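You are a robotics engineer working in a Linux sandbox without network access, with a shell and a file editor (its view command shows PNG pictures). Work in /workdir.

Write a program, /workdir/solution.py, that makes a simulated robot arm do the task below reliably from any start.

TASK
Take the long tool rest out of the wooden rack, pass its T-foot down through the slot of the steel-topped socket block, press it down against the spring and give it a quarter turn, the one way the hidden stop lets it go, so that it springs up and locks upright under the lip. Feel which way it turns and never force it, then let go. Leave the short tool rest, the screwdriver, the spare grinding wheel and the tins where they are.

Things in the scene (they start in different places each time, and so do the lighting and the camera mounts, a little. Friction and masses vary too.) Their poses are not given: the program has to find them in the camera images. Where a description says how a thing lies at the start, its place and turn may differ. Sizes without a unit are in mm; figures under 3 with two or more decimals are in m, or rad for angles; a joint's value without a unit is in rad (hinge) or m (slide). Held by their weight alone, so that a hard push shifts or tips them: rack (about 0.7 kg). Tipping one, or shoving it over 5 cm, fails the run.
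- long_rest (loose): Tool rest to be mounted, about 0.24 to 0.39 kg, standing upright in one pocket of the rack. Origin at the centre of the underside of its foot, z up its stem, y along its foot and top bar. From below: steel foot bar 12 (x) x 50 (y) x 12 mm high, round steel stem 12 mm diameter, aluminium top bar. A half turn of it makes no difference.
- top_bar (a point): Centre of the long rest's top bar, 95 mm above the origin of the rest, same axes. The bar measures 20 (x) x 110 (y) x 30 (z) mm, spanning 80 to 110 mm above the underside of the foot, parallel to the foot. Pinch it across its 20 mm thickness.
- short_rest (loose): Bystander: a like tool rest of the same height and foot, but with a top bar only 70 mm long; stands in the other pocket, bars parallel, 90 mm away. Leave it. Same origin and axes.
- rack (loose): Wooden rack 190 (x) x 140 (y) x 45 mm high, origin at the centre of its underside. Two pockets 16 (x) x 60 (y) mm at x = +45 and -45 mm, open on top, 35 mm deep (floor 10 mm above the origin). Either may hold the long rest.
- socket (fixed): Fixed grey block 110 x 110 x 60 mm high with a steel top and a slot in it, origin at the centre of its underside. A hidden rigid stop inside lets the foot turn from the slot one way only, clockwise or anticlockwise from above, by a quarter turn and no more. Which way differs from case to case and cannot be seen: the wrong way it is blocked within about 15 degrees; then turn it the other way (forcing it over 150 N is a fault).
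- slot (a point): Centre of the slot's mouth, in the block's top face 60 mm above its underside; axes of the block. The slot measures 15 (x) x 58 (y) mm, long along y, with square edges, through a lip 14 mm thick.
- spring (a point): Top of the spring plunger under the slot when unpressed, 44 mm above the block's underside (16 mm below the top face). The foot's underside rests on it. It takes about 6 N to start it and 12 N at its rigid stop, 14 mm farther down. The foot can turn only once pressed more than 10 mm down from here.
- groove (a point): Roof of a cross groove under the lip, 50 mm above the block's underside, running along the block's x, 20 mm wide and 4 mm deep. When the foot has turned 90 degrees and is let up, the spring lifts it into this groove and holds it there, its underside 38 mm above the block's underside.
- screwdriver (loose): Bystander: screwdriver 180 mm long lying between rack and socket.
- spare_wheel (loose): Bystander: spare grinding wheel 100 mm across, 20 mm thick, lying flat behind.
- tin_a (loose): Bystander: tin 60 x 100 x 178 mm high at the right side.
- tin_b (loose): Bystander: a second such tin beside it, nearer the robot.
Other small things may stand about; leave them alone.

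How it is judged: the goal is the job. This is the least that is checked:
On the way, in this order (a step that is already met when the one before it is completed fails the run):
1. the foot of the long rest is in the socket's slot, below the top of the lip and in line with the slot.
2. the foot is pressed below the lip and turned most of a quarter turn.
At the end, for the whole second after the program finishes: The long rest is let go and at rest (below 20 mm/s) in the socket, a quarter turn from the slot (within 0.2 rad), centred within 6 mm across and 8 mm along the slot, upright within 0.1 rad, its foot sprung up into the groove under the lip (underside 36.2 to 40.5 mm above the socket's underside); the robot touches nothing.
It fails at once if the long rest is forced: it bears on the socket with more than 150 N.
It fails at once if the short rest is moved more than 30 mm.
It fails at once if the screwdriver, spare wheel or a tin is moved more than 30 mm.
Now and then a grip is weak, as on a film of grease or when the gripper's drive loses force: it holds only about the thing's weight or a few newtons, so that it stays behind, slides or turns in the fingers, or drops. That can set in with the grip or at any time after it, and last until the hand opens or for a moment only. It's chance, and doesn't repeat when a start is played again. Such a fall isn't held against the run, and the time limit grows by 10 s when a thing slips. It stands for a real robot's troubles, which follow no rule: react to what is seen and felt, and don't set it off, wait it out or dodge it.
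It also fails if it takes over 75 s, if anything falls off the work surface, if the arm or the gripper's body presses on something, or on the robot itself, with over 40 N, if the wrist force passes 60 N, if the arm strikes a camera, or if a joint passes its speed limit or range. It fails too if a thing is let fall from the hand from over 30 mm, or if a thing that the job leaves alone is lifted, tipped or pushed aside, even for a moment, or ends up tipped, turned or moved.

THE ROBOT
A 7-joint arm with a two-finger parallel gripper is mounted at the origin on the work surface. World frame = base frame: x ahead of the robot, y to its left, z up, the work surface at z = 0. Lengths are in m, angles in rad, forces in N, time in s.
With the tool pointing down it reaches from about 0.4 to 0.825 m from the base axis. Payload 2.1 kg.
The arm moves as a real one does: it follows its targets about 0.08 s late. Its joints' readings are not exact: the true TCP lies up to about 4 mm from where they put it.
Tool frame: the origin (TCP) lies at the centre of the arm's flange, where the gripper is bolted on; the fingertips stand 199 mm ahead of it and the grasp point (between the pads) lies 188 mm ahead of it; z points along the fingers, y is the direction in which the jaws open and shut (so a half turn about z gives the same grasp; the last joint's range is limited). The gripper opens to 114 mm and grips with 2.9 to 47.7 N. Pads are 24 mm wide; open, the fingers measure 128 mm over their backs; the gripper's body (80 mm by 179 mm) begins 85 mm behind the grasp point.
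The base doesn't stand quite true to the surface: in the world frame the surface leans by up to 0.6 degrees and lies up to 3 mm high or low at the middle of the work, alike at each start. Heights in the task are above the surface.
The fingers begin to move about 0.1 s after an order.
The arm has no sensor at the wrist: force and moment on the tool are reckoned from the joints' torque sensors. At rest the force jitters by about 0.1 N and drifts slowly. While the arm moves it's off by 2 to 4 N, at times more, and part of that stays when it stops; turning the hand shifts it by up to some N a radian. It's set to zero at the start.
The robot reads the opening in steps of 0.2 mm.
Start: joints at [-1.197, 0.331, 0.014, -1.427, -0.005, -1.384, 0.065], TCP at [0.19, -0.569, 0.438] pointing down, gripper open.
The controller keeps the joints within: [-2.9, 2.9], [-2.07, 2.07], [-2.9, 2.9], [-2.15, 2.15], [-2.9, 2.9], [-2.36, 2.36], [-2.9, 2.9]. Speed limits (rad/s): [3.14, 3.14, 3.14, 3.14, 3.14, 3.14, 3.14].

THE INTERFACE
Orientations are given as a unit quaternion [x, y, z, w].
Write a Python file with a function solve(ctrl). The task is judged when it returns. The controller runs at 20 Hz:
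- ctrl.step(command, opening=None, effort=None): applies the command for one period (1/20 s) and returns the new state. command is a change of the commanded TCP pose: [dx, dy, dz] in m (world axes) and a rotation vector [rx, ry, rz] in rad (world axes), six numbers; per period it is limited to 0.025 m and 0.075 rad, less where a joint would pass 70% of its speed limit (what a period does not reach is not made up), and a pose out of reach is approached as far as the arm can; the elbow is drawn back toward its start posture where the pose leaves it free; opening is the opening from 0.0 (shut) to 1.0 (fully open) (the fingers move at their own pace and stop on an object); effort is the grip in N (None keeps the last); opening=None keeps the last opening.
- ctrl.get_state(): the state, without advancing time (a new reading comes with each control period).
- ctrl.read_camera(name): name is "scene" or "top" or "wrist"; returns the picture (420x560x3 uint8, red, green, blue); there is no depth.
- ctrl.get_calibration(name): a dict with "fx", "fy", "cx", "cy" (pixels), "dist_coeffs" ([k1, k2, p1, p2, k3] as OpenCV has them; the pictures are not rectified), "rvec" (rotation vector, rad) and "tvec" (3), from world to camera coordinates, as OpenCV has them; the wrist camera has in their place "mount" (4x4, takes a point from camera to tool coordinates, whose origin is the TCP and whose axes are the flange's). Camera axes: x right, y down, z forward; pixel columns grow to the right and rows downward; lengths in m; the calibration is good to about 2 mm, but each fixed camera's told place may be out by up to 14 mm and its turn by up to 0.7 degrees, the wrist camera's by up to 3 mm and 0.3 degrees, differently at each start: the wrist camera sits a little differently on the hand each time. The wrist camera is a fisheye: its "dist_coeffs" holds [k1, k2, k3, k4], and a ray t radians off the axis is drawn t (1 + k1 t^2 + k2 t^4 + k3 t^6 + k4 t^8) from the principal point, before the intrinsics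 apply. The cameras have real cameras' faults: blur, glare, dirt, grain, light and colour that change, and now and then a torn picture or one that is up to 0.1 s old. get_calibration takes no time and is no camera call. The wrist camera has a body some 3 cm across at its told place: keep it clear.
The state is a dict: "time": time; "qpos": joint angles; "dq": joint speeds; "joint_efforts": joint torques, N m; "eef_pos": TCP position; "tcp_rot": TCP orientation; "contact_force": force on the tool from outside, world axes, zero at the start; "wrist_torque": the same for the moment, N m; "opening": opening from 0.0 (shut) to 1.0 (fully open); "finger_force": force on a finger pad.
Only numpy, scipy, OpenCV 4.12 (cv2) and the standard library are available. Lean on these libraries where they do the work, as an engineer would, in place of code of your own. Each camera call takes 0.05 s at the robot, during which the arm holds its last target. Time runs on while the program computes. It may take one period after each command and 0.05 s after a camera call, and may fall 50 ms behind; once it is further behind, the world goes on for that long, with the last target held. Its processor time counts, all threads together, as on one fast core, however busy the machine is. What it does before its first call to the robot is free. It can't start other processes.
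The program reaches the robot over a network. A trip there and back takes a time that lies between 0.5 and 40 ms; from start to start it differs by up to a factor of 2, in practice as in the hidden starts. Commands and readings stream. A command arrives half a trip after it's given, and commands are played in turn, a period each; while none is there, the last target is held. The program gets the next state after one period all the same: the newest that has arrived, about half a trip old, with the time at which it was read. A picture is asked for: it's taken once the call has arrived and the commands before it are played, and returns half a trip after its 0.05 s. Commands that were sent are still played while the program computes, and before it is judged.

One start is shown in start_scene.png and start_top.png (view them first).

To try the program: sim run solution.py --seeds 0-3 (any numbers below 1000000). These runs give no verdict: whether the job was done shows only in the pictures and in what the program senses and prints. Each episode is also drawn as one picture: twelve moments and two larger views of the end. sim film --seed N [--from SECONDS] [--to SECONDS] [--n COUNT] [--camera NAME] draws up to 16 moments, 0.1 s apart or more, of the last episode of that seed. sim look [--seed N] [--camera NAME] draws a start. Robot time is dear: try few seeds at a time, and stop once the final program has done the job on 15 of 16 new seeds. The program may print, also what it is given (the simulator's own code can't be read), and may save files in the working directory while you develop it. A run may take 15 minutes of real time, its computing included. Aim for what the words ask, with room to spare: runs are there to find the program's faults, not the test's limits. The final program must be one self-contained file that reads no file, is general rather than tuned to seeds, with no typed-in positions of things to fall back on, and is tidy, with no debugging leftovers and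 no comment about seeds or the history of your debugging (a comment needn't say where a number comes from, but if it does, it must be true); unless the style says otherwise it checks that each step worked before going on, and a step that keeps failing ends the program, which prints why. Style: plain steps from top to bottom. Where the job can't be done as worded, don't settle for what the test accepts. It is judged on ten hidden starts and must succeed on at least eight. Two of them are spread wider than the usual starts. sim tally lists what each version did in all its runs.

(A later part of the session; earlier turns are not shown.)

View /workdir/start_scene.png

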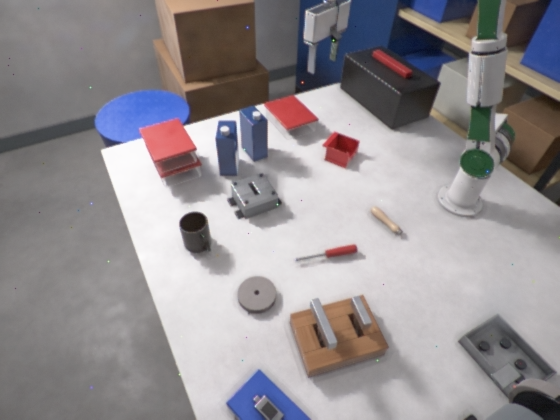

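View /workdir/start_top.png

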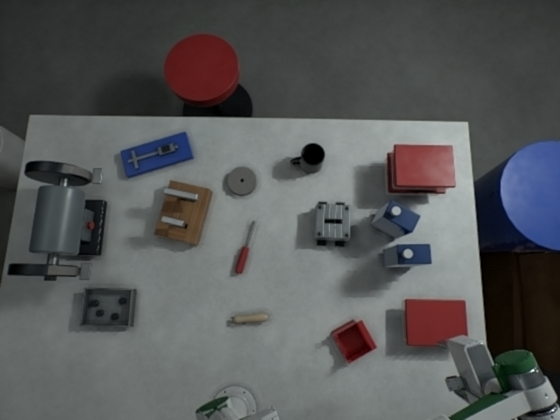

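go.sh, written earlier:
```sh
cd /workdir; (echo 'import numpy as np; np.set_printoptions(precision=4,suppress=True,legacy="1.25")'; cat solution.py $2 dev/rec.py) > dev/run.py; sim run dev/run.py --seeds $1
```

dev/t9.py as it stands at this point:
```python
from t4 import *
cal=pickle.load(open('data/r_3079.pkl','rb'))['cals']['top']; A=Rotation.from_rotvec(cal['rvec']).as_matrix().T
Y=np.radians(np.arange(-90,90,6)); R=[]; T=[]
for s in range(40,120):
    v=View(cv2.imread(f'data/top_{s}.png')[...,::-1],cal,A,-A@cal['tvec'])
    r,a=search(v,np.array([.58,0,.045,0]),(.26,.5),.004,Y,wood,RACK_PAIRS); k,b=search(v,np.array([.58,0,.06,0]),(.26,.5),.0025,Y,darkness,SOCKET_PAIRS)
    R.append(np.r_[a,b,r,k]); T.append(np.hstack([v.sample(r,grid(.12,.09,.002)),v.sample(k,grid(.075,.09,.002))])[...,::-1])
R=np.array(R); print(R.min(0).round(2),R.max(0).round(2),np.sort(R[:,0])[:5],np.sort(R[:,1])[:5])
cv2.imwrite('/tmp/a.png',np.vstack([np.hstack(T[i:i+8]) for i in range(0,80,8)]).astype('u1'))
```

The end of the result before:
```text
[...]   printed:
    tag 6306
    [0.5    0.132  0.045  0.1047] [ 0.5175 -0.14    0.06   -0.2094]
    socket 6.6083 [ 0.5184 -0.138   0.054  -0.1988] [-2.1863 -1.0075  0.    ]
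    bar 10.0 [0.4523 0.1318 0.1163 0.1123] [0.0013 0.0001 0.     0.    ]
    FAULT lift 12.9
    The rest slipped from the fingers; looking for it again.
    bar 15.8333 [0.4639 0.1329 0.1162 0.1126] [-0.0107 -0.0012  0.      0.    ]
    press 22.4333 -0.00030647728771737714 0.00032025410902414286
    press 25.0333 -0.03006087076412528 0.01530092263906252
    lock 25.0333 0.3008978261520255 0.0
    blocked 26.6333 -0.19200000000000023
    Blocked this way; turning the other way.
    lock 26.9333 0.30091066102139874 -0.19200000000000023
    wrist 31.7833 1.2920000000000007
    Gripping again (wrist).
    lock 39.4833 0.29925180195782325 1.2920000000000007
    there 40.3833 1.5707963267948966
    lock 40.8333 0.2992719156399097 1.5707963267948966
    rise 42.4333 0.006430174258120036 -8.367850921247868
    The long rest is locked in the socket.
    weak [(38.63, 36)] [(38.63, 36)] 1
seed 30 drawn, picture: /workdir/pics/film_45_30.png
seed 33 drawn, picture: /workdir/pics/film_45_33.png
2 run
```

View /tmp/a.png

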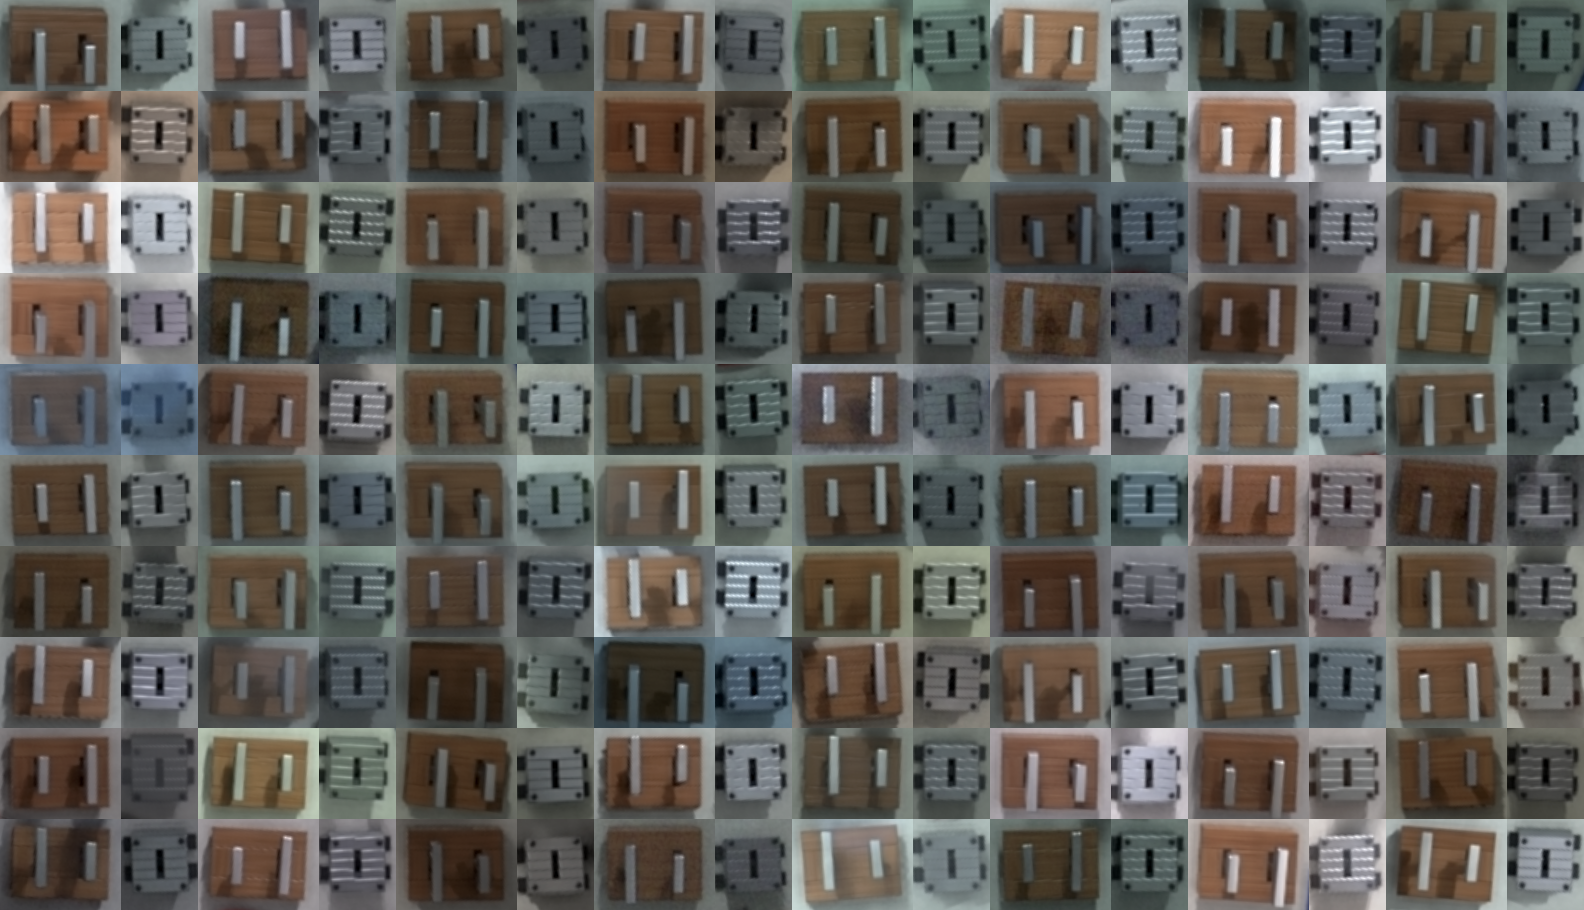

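```bash
cd /workdir; python3 dev/plot.py 6306 16 45; sim film --seed 33 --from 38 --to 45 --n 8 --camera wrist
```

View /tmp/p_6306.png

View /workdir/pics/part_3_33.png

```text
picture: /workdir/pics/part_3_33.png
```

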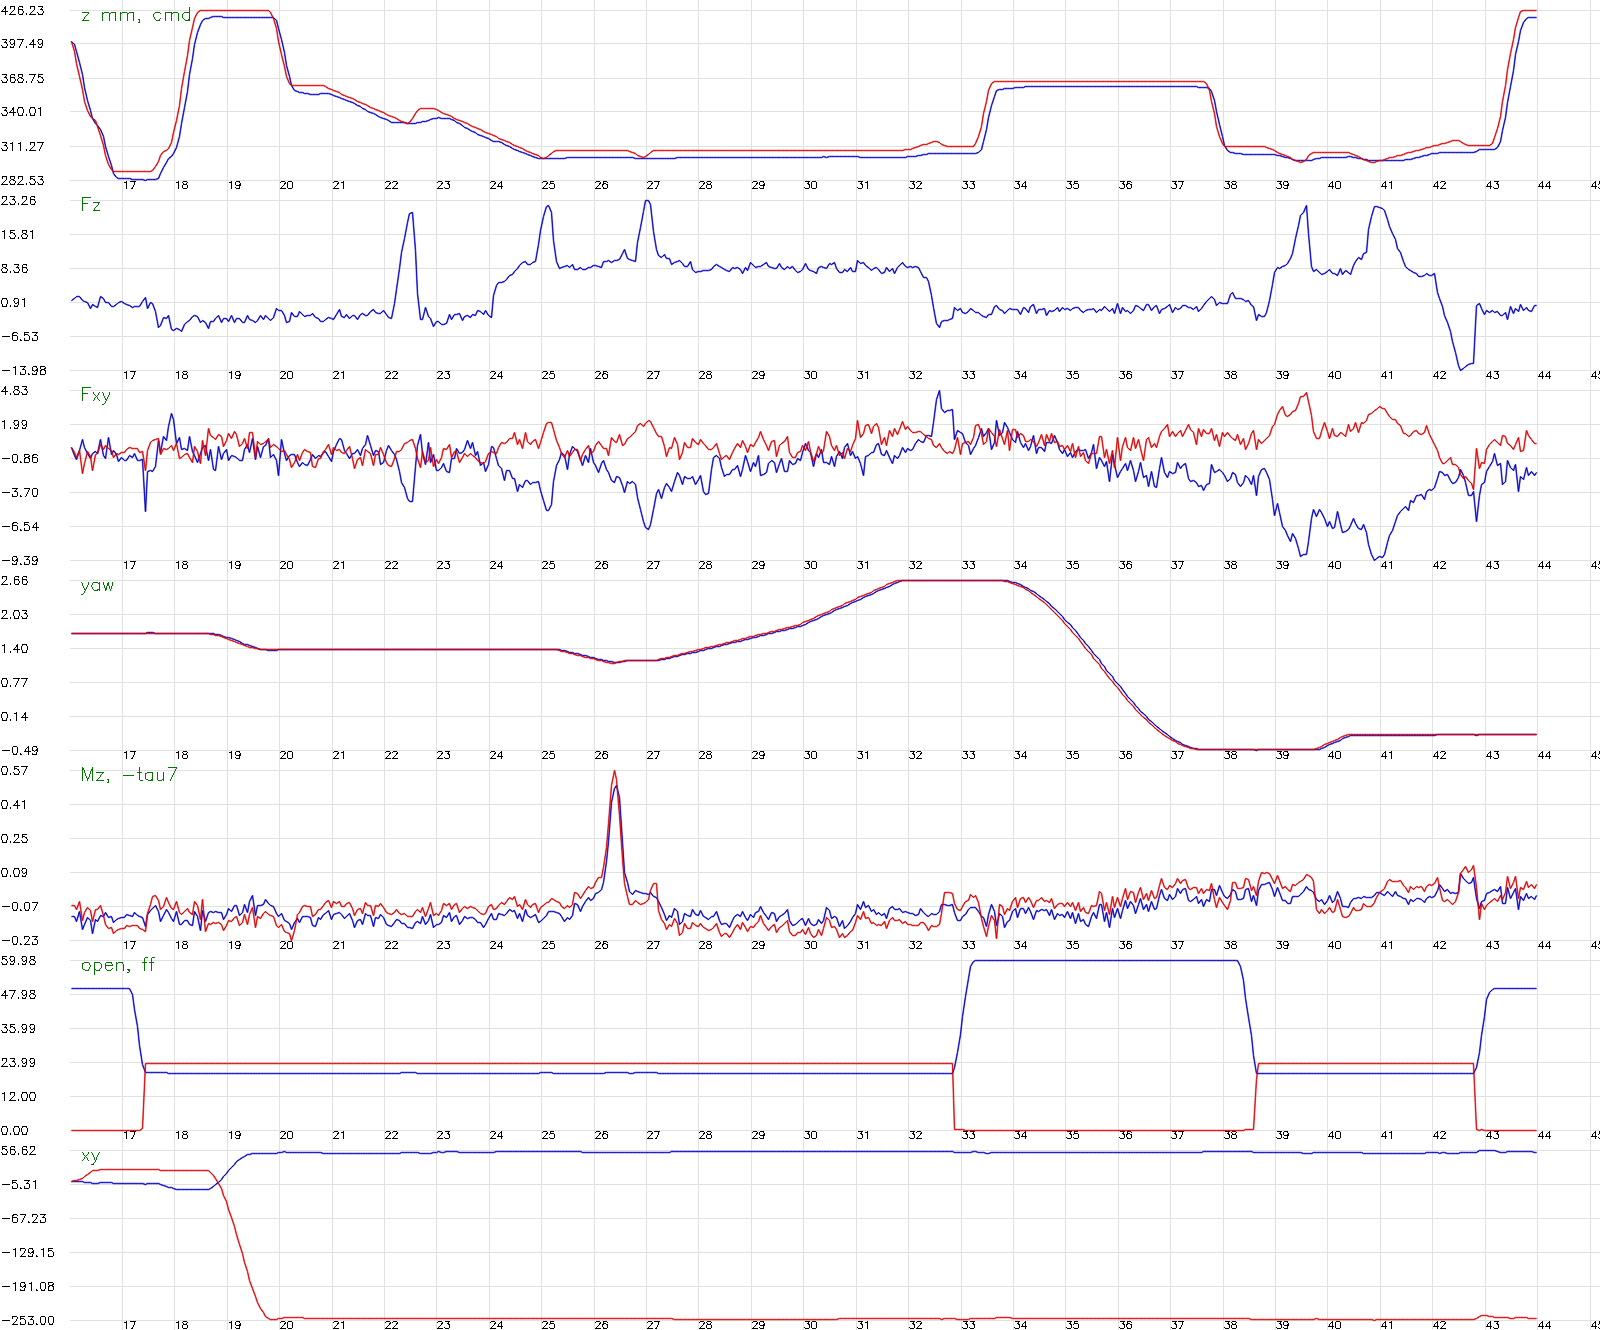

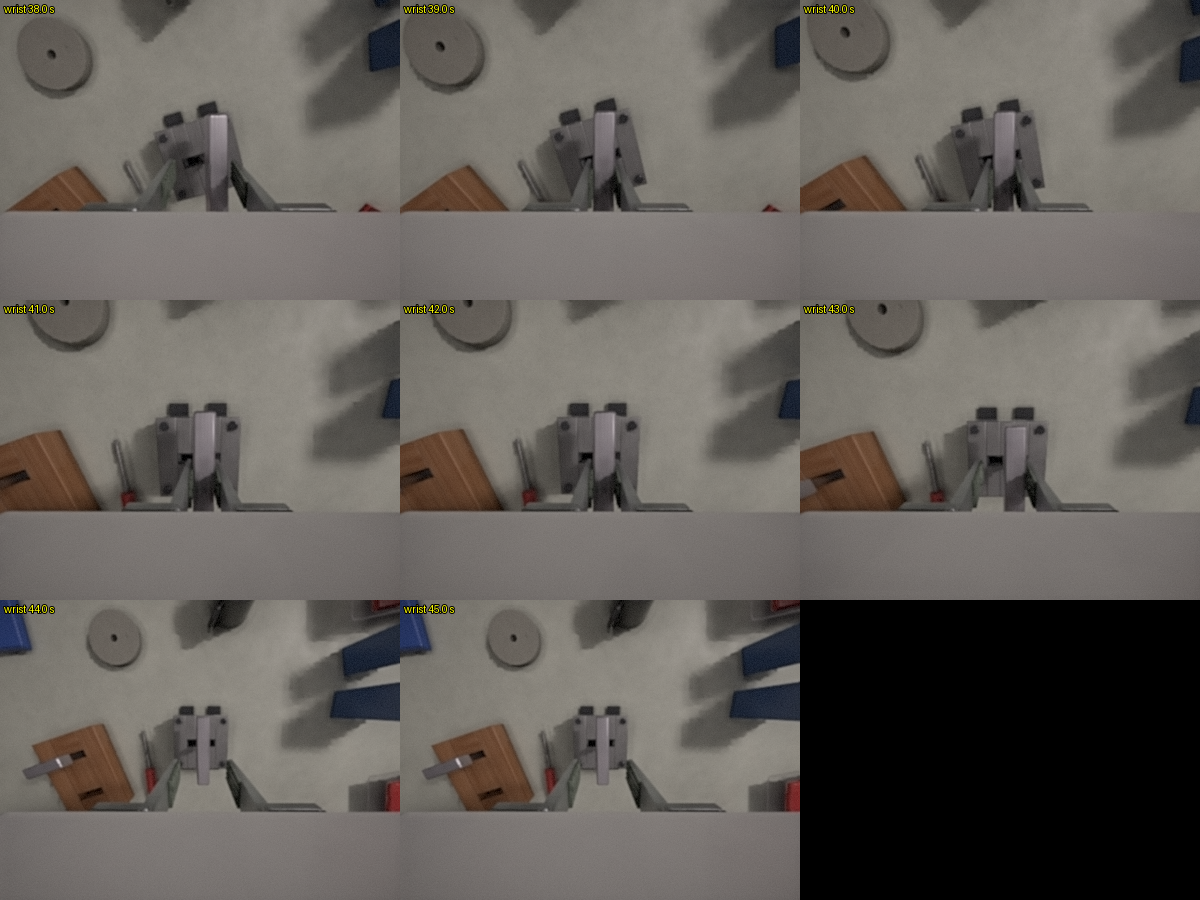

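```bash
cd /workdir; sim film --seed 33 --from 32.6 --to 38.6 --n 16 --camera wrist;  sim film --seed 33 --from 42.6 --to 44.1 --n 16 --camera wrist
```

View /workdir/pics/part_4_33.png

View /workdir/pics/part_5_33.png

```text
picture: /workdir/pics/part_4_33.png
picture: /workdir/pics/part_5_33.png
```

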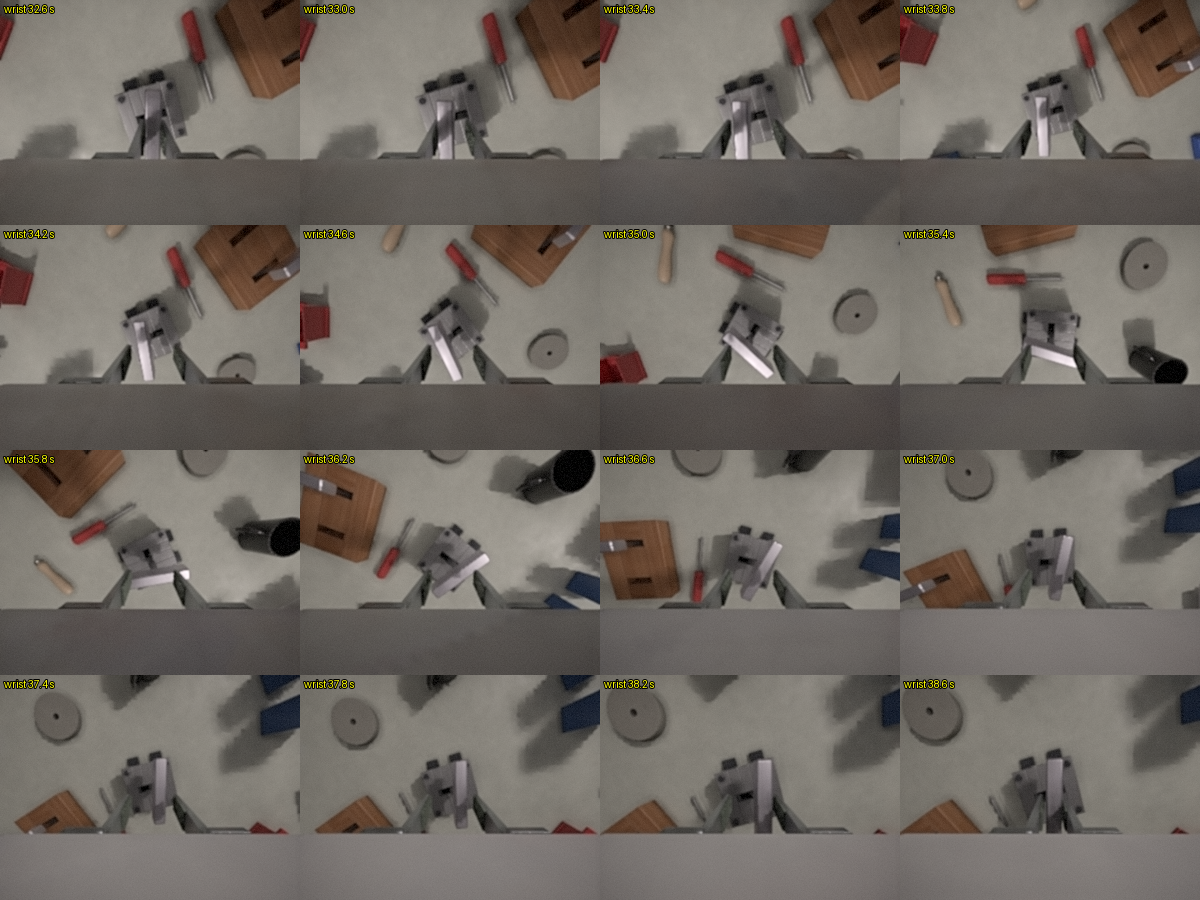

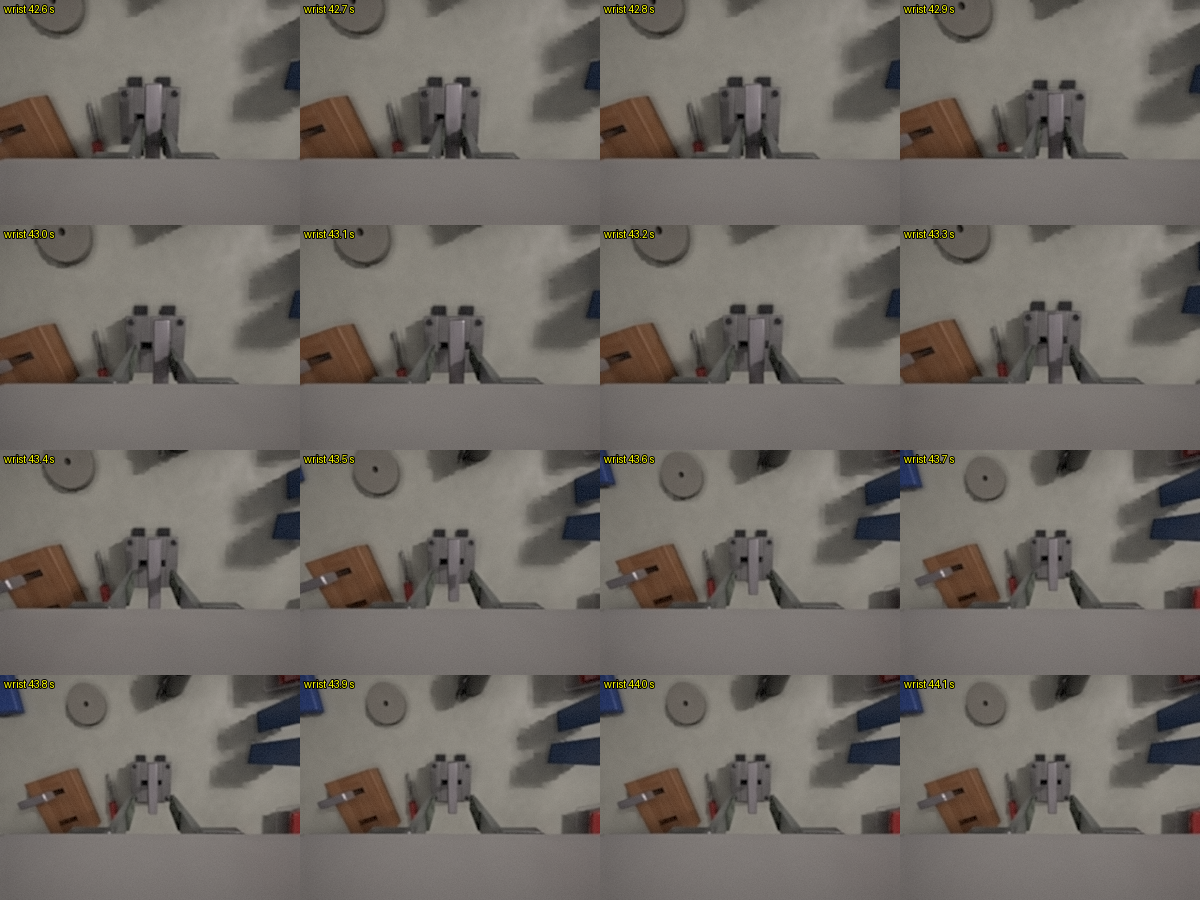

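```bash
cd /workdir; cat > dev/endshot.py <<'E'

def release(arm):
    arm.move(arm.target, arm.height)
    def rep(tag,z):
        v=arm.look(); g=np.r_[arm.state['eef_pos'][:2],SOCK[2],SOCK[3]]
        E=SOCKET_EDGES[36:]; loc=(E[:,:2]@rot2(SOCK[3]).T)@rot2(arm.target[3])
        E=E[(abs(loc[:,0])>.022)&(loc[:,1]>-.02)] if tag=='held' else E[abs(loc[:,0])>.02]
        s,a=fit_edges(v,SOCK,E,darkness,(.005,.003,.002),False)
        B=outline(.009,.054,0,.004); B=B[B[:,1]>(.012 if tag=='held' else -1)]
        b0=np.r_[arm.state['eef_pos'][:2],SOCK[2]+.088,arm.target[3]]
        b,c=fit_edges(v,b0,B,darkness,(.006,.004,.003),False)
        Rm=rot2(arm.target[3])*1e3
        print(tag,'sock moved',((s-SOCK)[:2]@Rm).round(1),round(a,2),'hand-sock',((b0-s)[:2]@Rm).round(1),'bar-sock',((b-s)[:2]@Rm).round(1),round(c,2),'yaw',round(b[3]-s[3],3))
        im=np.ascontiguousarray(v.sample(np.r_[s[:2],b[2],b0[3]],grid(.06,.07,.0005))[::-1,:,::-1].astype('u1'))
        cv2.rectangle(im,(100,30),(140,250),(0,255,0)); cv2.imwrite('/workdir/data/e_%d_%s.png'%(SOCK[0]*1e5,tag),im)
    rep('held',0)
    arm.open(0.05)
    arm.move(arm.target, TRAVEL_Z); rep('end',0)
_m=measure_socket
def measure_socket(*a):
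    global SOCK; SOCK=_m(*a); return SOCK
E
bash dev/go.sh 33-40 dev/endshot.py | grep -v -E 'drawn|^    (lock|there|\[|bar|Blocked|tag)|printed'; python3 -c "
import cv2,glob,numpy as np
cv2.imwrite('/tmp/a.png',np.vstack([np.hstack([cv2.imread(f) for f in sorted(glob.glob('data/e_*_%s.png'%t))]) for t in ('held','end')]))"
```

View /tmp/a.png

```text
seed 33: ran (39.68 s, 0.3 s of it while the program computed)
  peaks (forces smoothed over 0.04 s; joint_speed as a share of its limit): {'wrist_N': 24.27, 'joint_speed': 0.39}
    socket 6.5583 [ 0.5184 -0.1379  0.054  -0.1982] [-2.1578 -1.0308  0.    ]
    press 18.55 -0.029920366185424874 0.014433284710645367
    blocked 20.0 -0.1560000000000002
    wrist 25.0 1.2920000000000007
    Gripping again (wrist).
    rise 35.85 0.00831115245755365 -7.239086114570568
    held sock moved [0.8 0.9] 0.68 hand-sock [ 0.8 -1.6] bar-sock [ 2.1 -3.1] 0.88 yaw -1.569
    end sock moved [-0.1  0.5] 0.89 hand-sock [ 1.1 -0.6] bar-sock [ 2.6 -2.3] 0.85 yaw -1.566
    The long rest is locked in the socket.
    weak [(31.85, 32)] [(31.85, 32)] 1
seed 34: ran (34.39 s, 0.28 s of it while the program computed)
  peaks (forces smoothed over 0.04 s; joint_speed as a share of its limit): {'wrist_N': 24.08, 'joint_speed': 0.37}
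    socket 7.6167 [0.4365 0.1881 0.0546 0.1259] [ 2.8659 -0.7501  0.    ]
    press 21.525 -0.027852141881392622 0.014443028147213988
    blocked 22.975 -0.15599999999999997
    rise 30.425 0.008284920035873278 -7.33070664947188
    held sock moved [0.4 2.8] 0.75 hand-sock [-0.4 -2.8] bar-sock [-2.3 -3.6] 0.96 yaw 1.559
    end sock moved [ 0.9 -0.5] 0.77 hand-sock [-1.   0.7] bar-sock [-2.1  0.2] 0.9 yaw 1.576
    The long rest is locked in the socket.
    weak [] [] 0
seed 35: ran (28.95 s, 0.29 s of it while the program computed)
  peaks (forces smoothed over 0.04 s; joint_speed as a share of its limit): {'wrist_N': 26.18, 'joint_speed': 0.38}
    socket 6.0917 [ 0.3911 -0.1812  0.0514 -2.7884] [ 2.9195 -1.5916  0.    ]
    press 18.5167 -0.030877248925156198 0.017727548726744258
    rise 25.1167 0.00837008456111088 -9.759115204247006
    held sock moved [-0.6  2.4] 0.82 hand-sock [-0.4 -2.1] bar-sock [-2.7 -3.2] 0.71 yaw 1.505
    end sock moved [-1.5  1.8] 0.73 hand-sock [ 1.5 -1.4] bar-sock [ 1.1 -3.5] 0.84 yaw 1.56
    The long rest is locked in the socket.
    weak [(12.97, 35), (13.02, 32)] [(17.72, 32)] 96
seed 36: ran (32.84 s, 0.35 s of it while the program computed)
  peaks (forces smoothed over 0.04 s; joint_speed as a share of its limit): {'wrist_N': 25.01, 'joint_speed': 0.37}
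    socket 7.2083 [ 0.4272  0.0726  0.0551 -0.0743] [-0.2678 -1.7931  0.    ]
    press 20.1833 -0.031460676591398284 0.015089490991436083
    blocked 21.6333 -0.15600000000000014
    rise 29.0333 0.008303278071859987 -8.975263508964161
    held sock moved [0.9 0.1] 0.89 hand-sock [-1.3  0.5] bar-sock [-1.9 -1.4] 0.96 yaw 1.563
    end sock moved [0.8 0.3] 0.77 hand-sock [-0.7 -0.8] bar-sock [-1.7 -0.6] 0.94 yaw 1.598
    The long rest is locked in the socket.
    weak [] [] 0
seed 37: ran (31.81 s, 0.24 s of it while the program computed)
  peaks (forces smoothed over 0.04 s; joint_speed as a share of its limit): {'wrist_N': 22.92, 'joint_speed': 0.37}
    socket 6.475 [ 0.4479 -0.1189  0.0517 -2.9792] [ 1.0272 -1.2195  0.    ]
    press 21.5417 -0.0291170274573459 0.014259069002951374
    rise 27.9917 0.008219544905457177 -9.642613633831061
    held sock moved [0.4 1.9] 0.71 hand-sock [ 0.1 -2.8] bar-sock [0.7 0.3] 0.88 yaw 1.574
    end sock moved [0.1 0.1] 0.8 hand-sock [-0.5  0.2] bar-sock [ 1.9 -0.9] 0.87 yaw 1.565
    The long rest is locked in the socket.
    weak [] [] 0
seed 38: ran (42.48 s, 0.23 s of it while the program computed)
  peaks (forces smoothed over 0.04 s; joint_speed as a share of its limit): {'wrist_N': 22.9, 'joint_speed': 0.39}
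    socket 7.4083 [0.5181 0.0634 0.0567 0.1096] [ 2.4966 -1.9253  0.    ]
    press 21.0083 -0.03006242454683561 0.014582735663217106
    blocked 22.5583 -0.17999999999999997
    wrist 27.8083 1.358000000000001
    Gripping again (wrist).
    rise 38.6583 0.008323283884713095 -6.644643706519084
    held sock moved [0. 2.] 0.64 hand-sock [ 2.4 -2.4] bar-sock [-0.2 -3.6] 0.79 yaw -1.626
    end sock moved [-0.3 -0.2] 0.64 hand-sock [2.  0.1] bar-sock [ 1.6 -1.3] 0.9 yaw -1.562
    The long rest is locked in the socket.
    weak [] [] 0
seed 39: ran (35.73 s, 0.27 s of it while the program computed)
  peaks (forces smoothed over 0.04 s; joint_speed as a share of its limit): {'wrist_N': 22.21, 'joint_speed': 0.36}
    socket 5.6333 [ 0.4719 -0.2976  0.054  -3.2936] [ 0.1328 -2.5467  0.    ]
    press 22.5833 -0.030009595639786557 0.014551546740080745
    blocked 24.0833 0.16800000000000015
    rise 31.7833 0.00834217528219905 -6.812991631874675
    held sock moved [0.  1.7] 0.75 hand-sock [-1.  -1.9] bar-sock [-0.1  0.8] 0.88 yaw -1.532
    end sock moved [0.8 1.7] 0.77 hand-sock [-0.8 -1.3] bar-sock [-3.1  0.7] 0.9 yaw -1.563
    The long rest is locked in the socket.
    weak [(32.76, 1)] [(32.76, 1)] 1
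seed 40: ran (35.34 s, 0.3 s of it while the program computed)
  peaks (forces smoothed over 0.04 s; joint_speed as a share of its limit): {'wrist_N': 23.98, 'joint_speed': 0.35}
    socket 6.4083 [ 0.5752 -0.2199  0.052  -0.3506] [1.4217 1.1566 0.    ]
    press 20.9833 -0.030729351779126834 0.015123313521683612
    rise 27.2833 0.004362784696175015 -6.2489434946916145
    slipped 27.2833 -1.5707963267948966
    Gripping again (slipped).
    rise 31.5333 0.008319366168457465 -7.985272002914865
    held sock moved [0.8 2. ] 0.68 hand-sock [ 1.1 -2.8] bar-sock [-0.5 -2.6] 0.71 yaw -1.636
    end sock moved [ 0.2 -0.1] 0.82 hand-sock [ 1.9 -0.3] bar-sock [ 3.8 -1.1] 0.63 yaw -1.57
    The long rest is locked in the socket.
    weak [] [] 0
8 run
```

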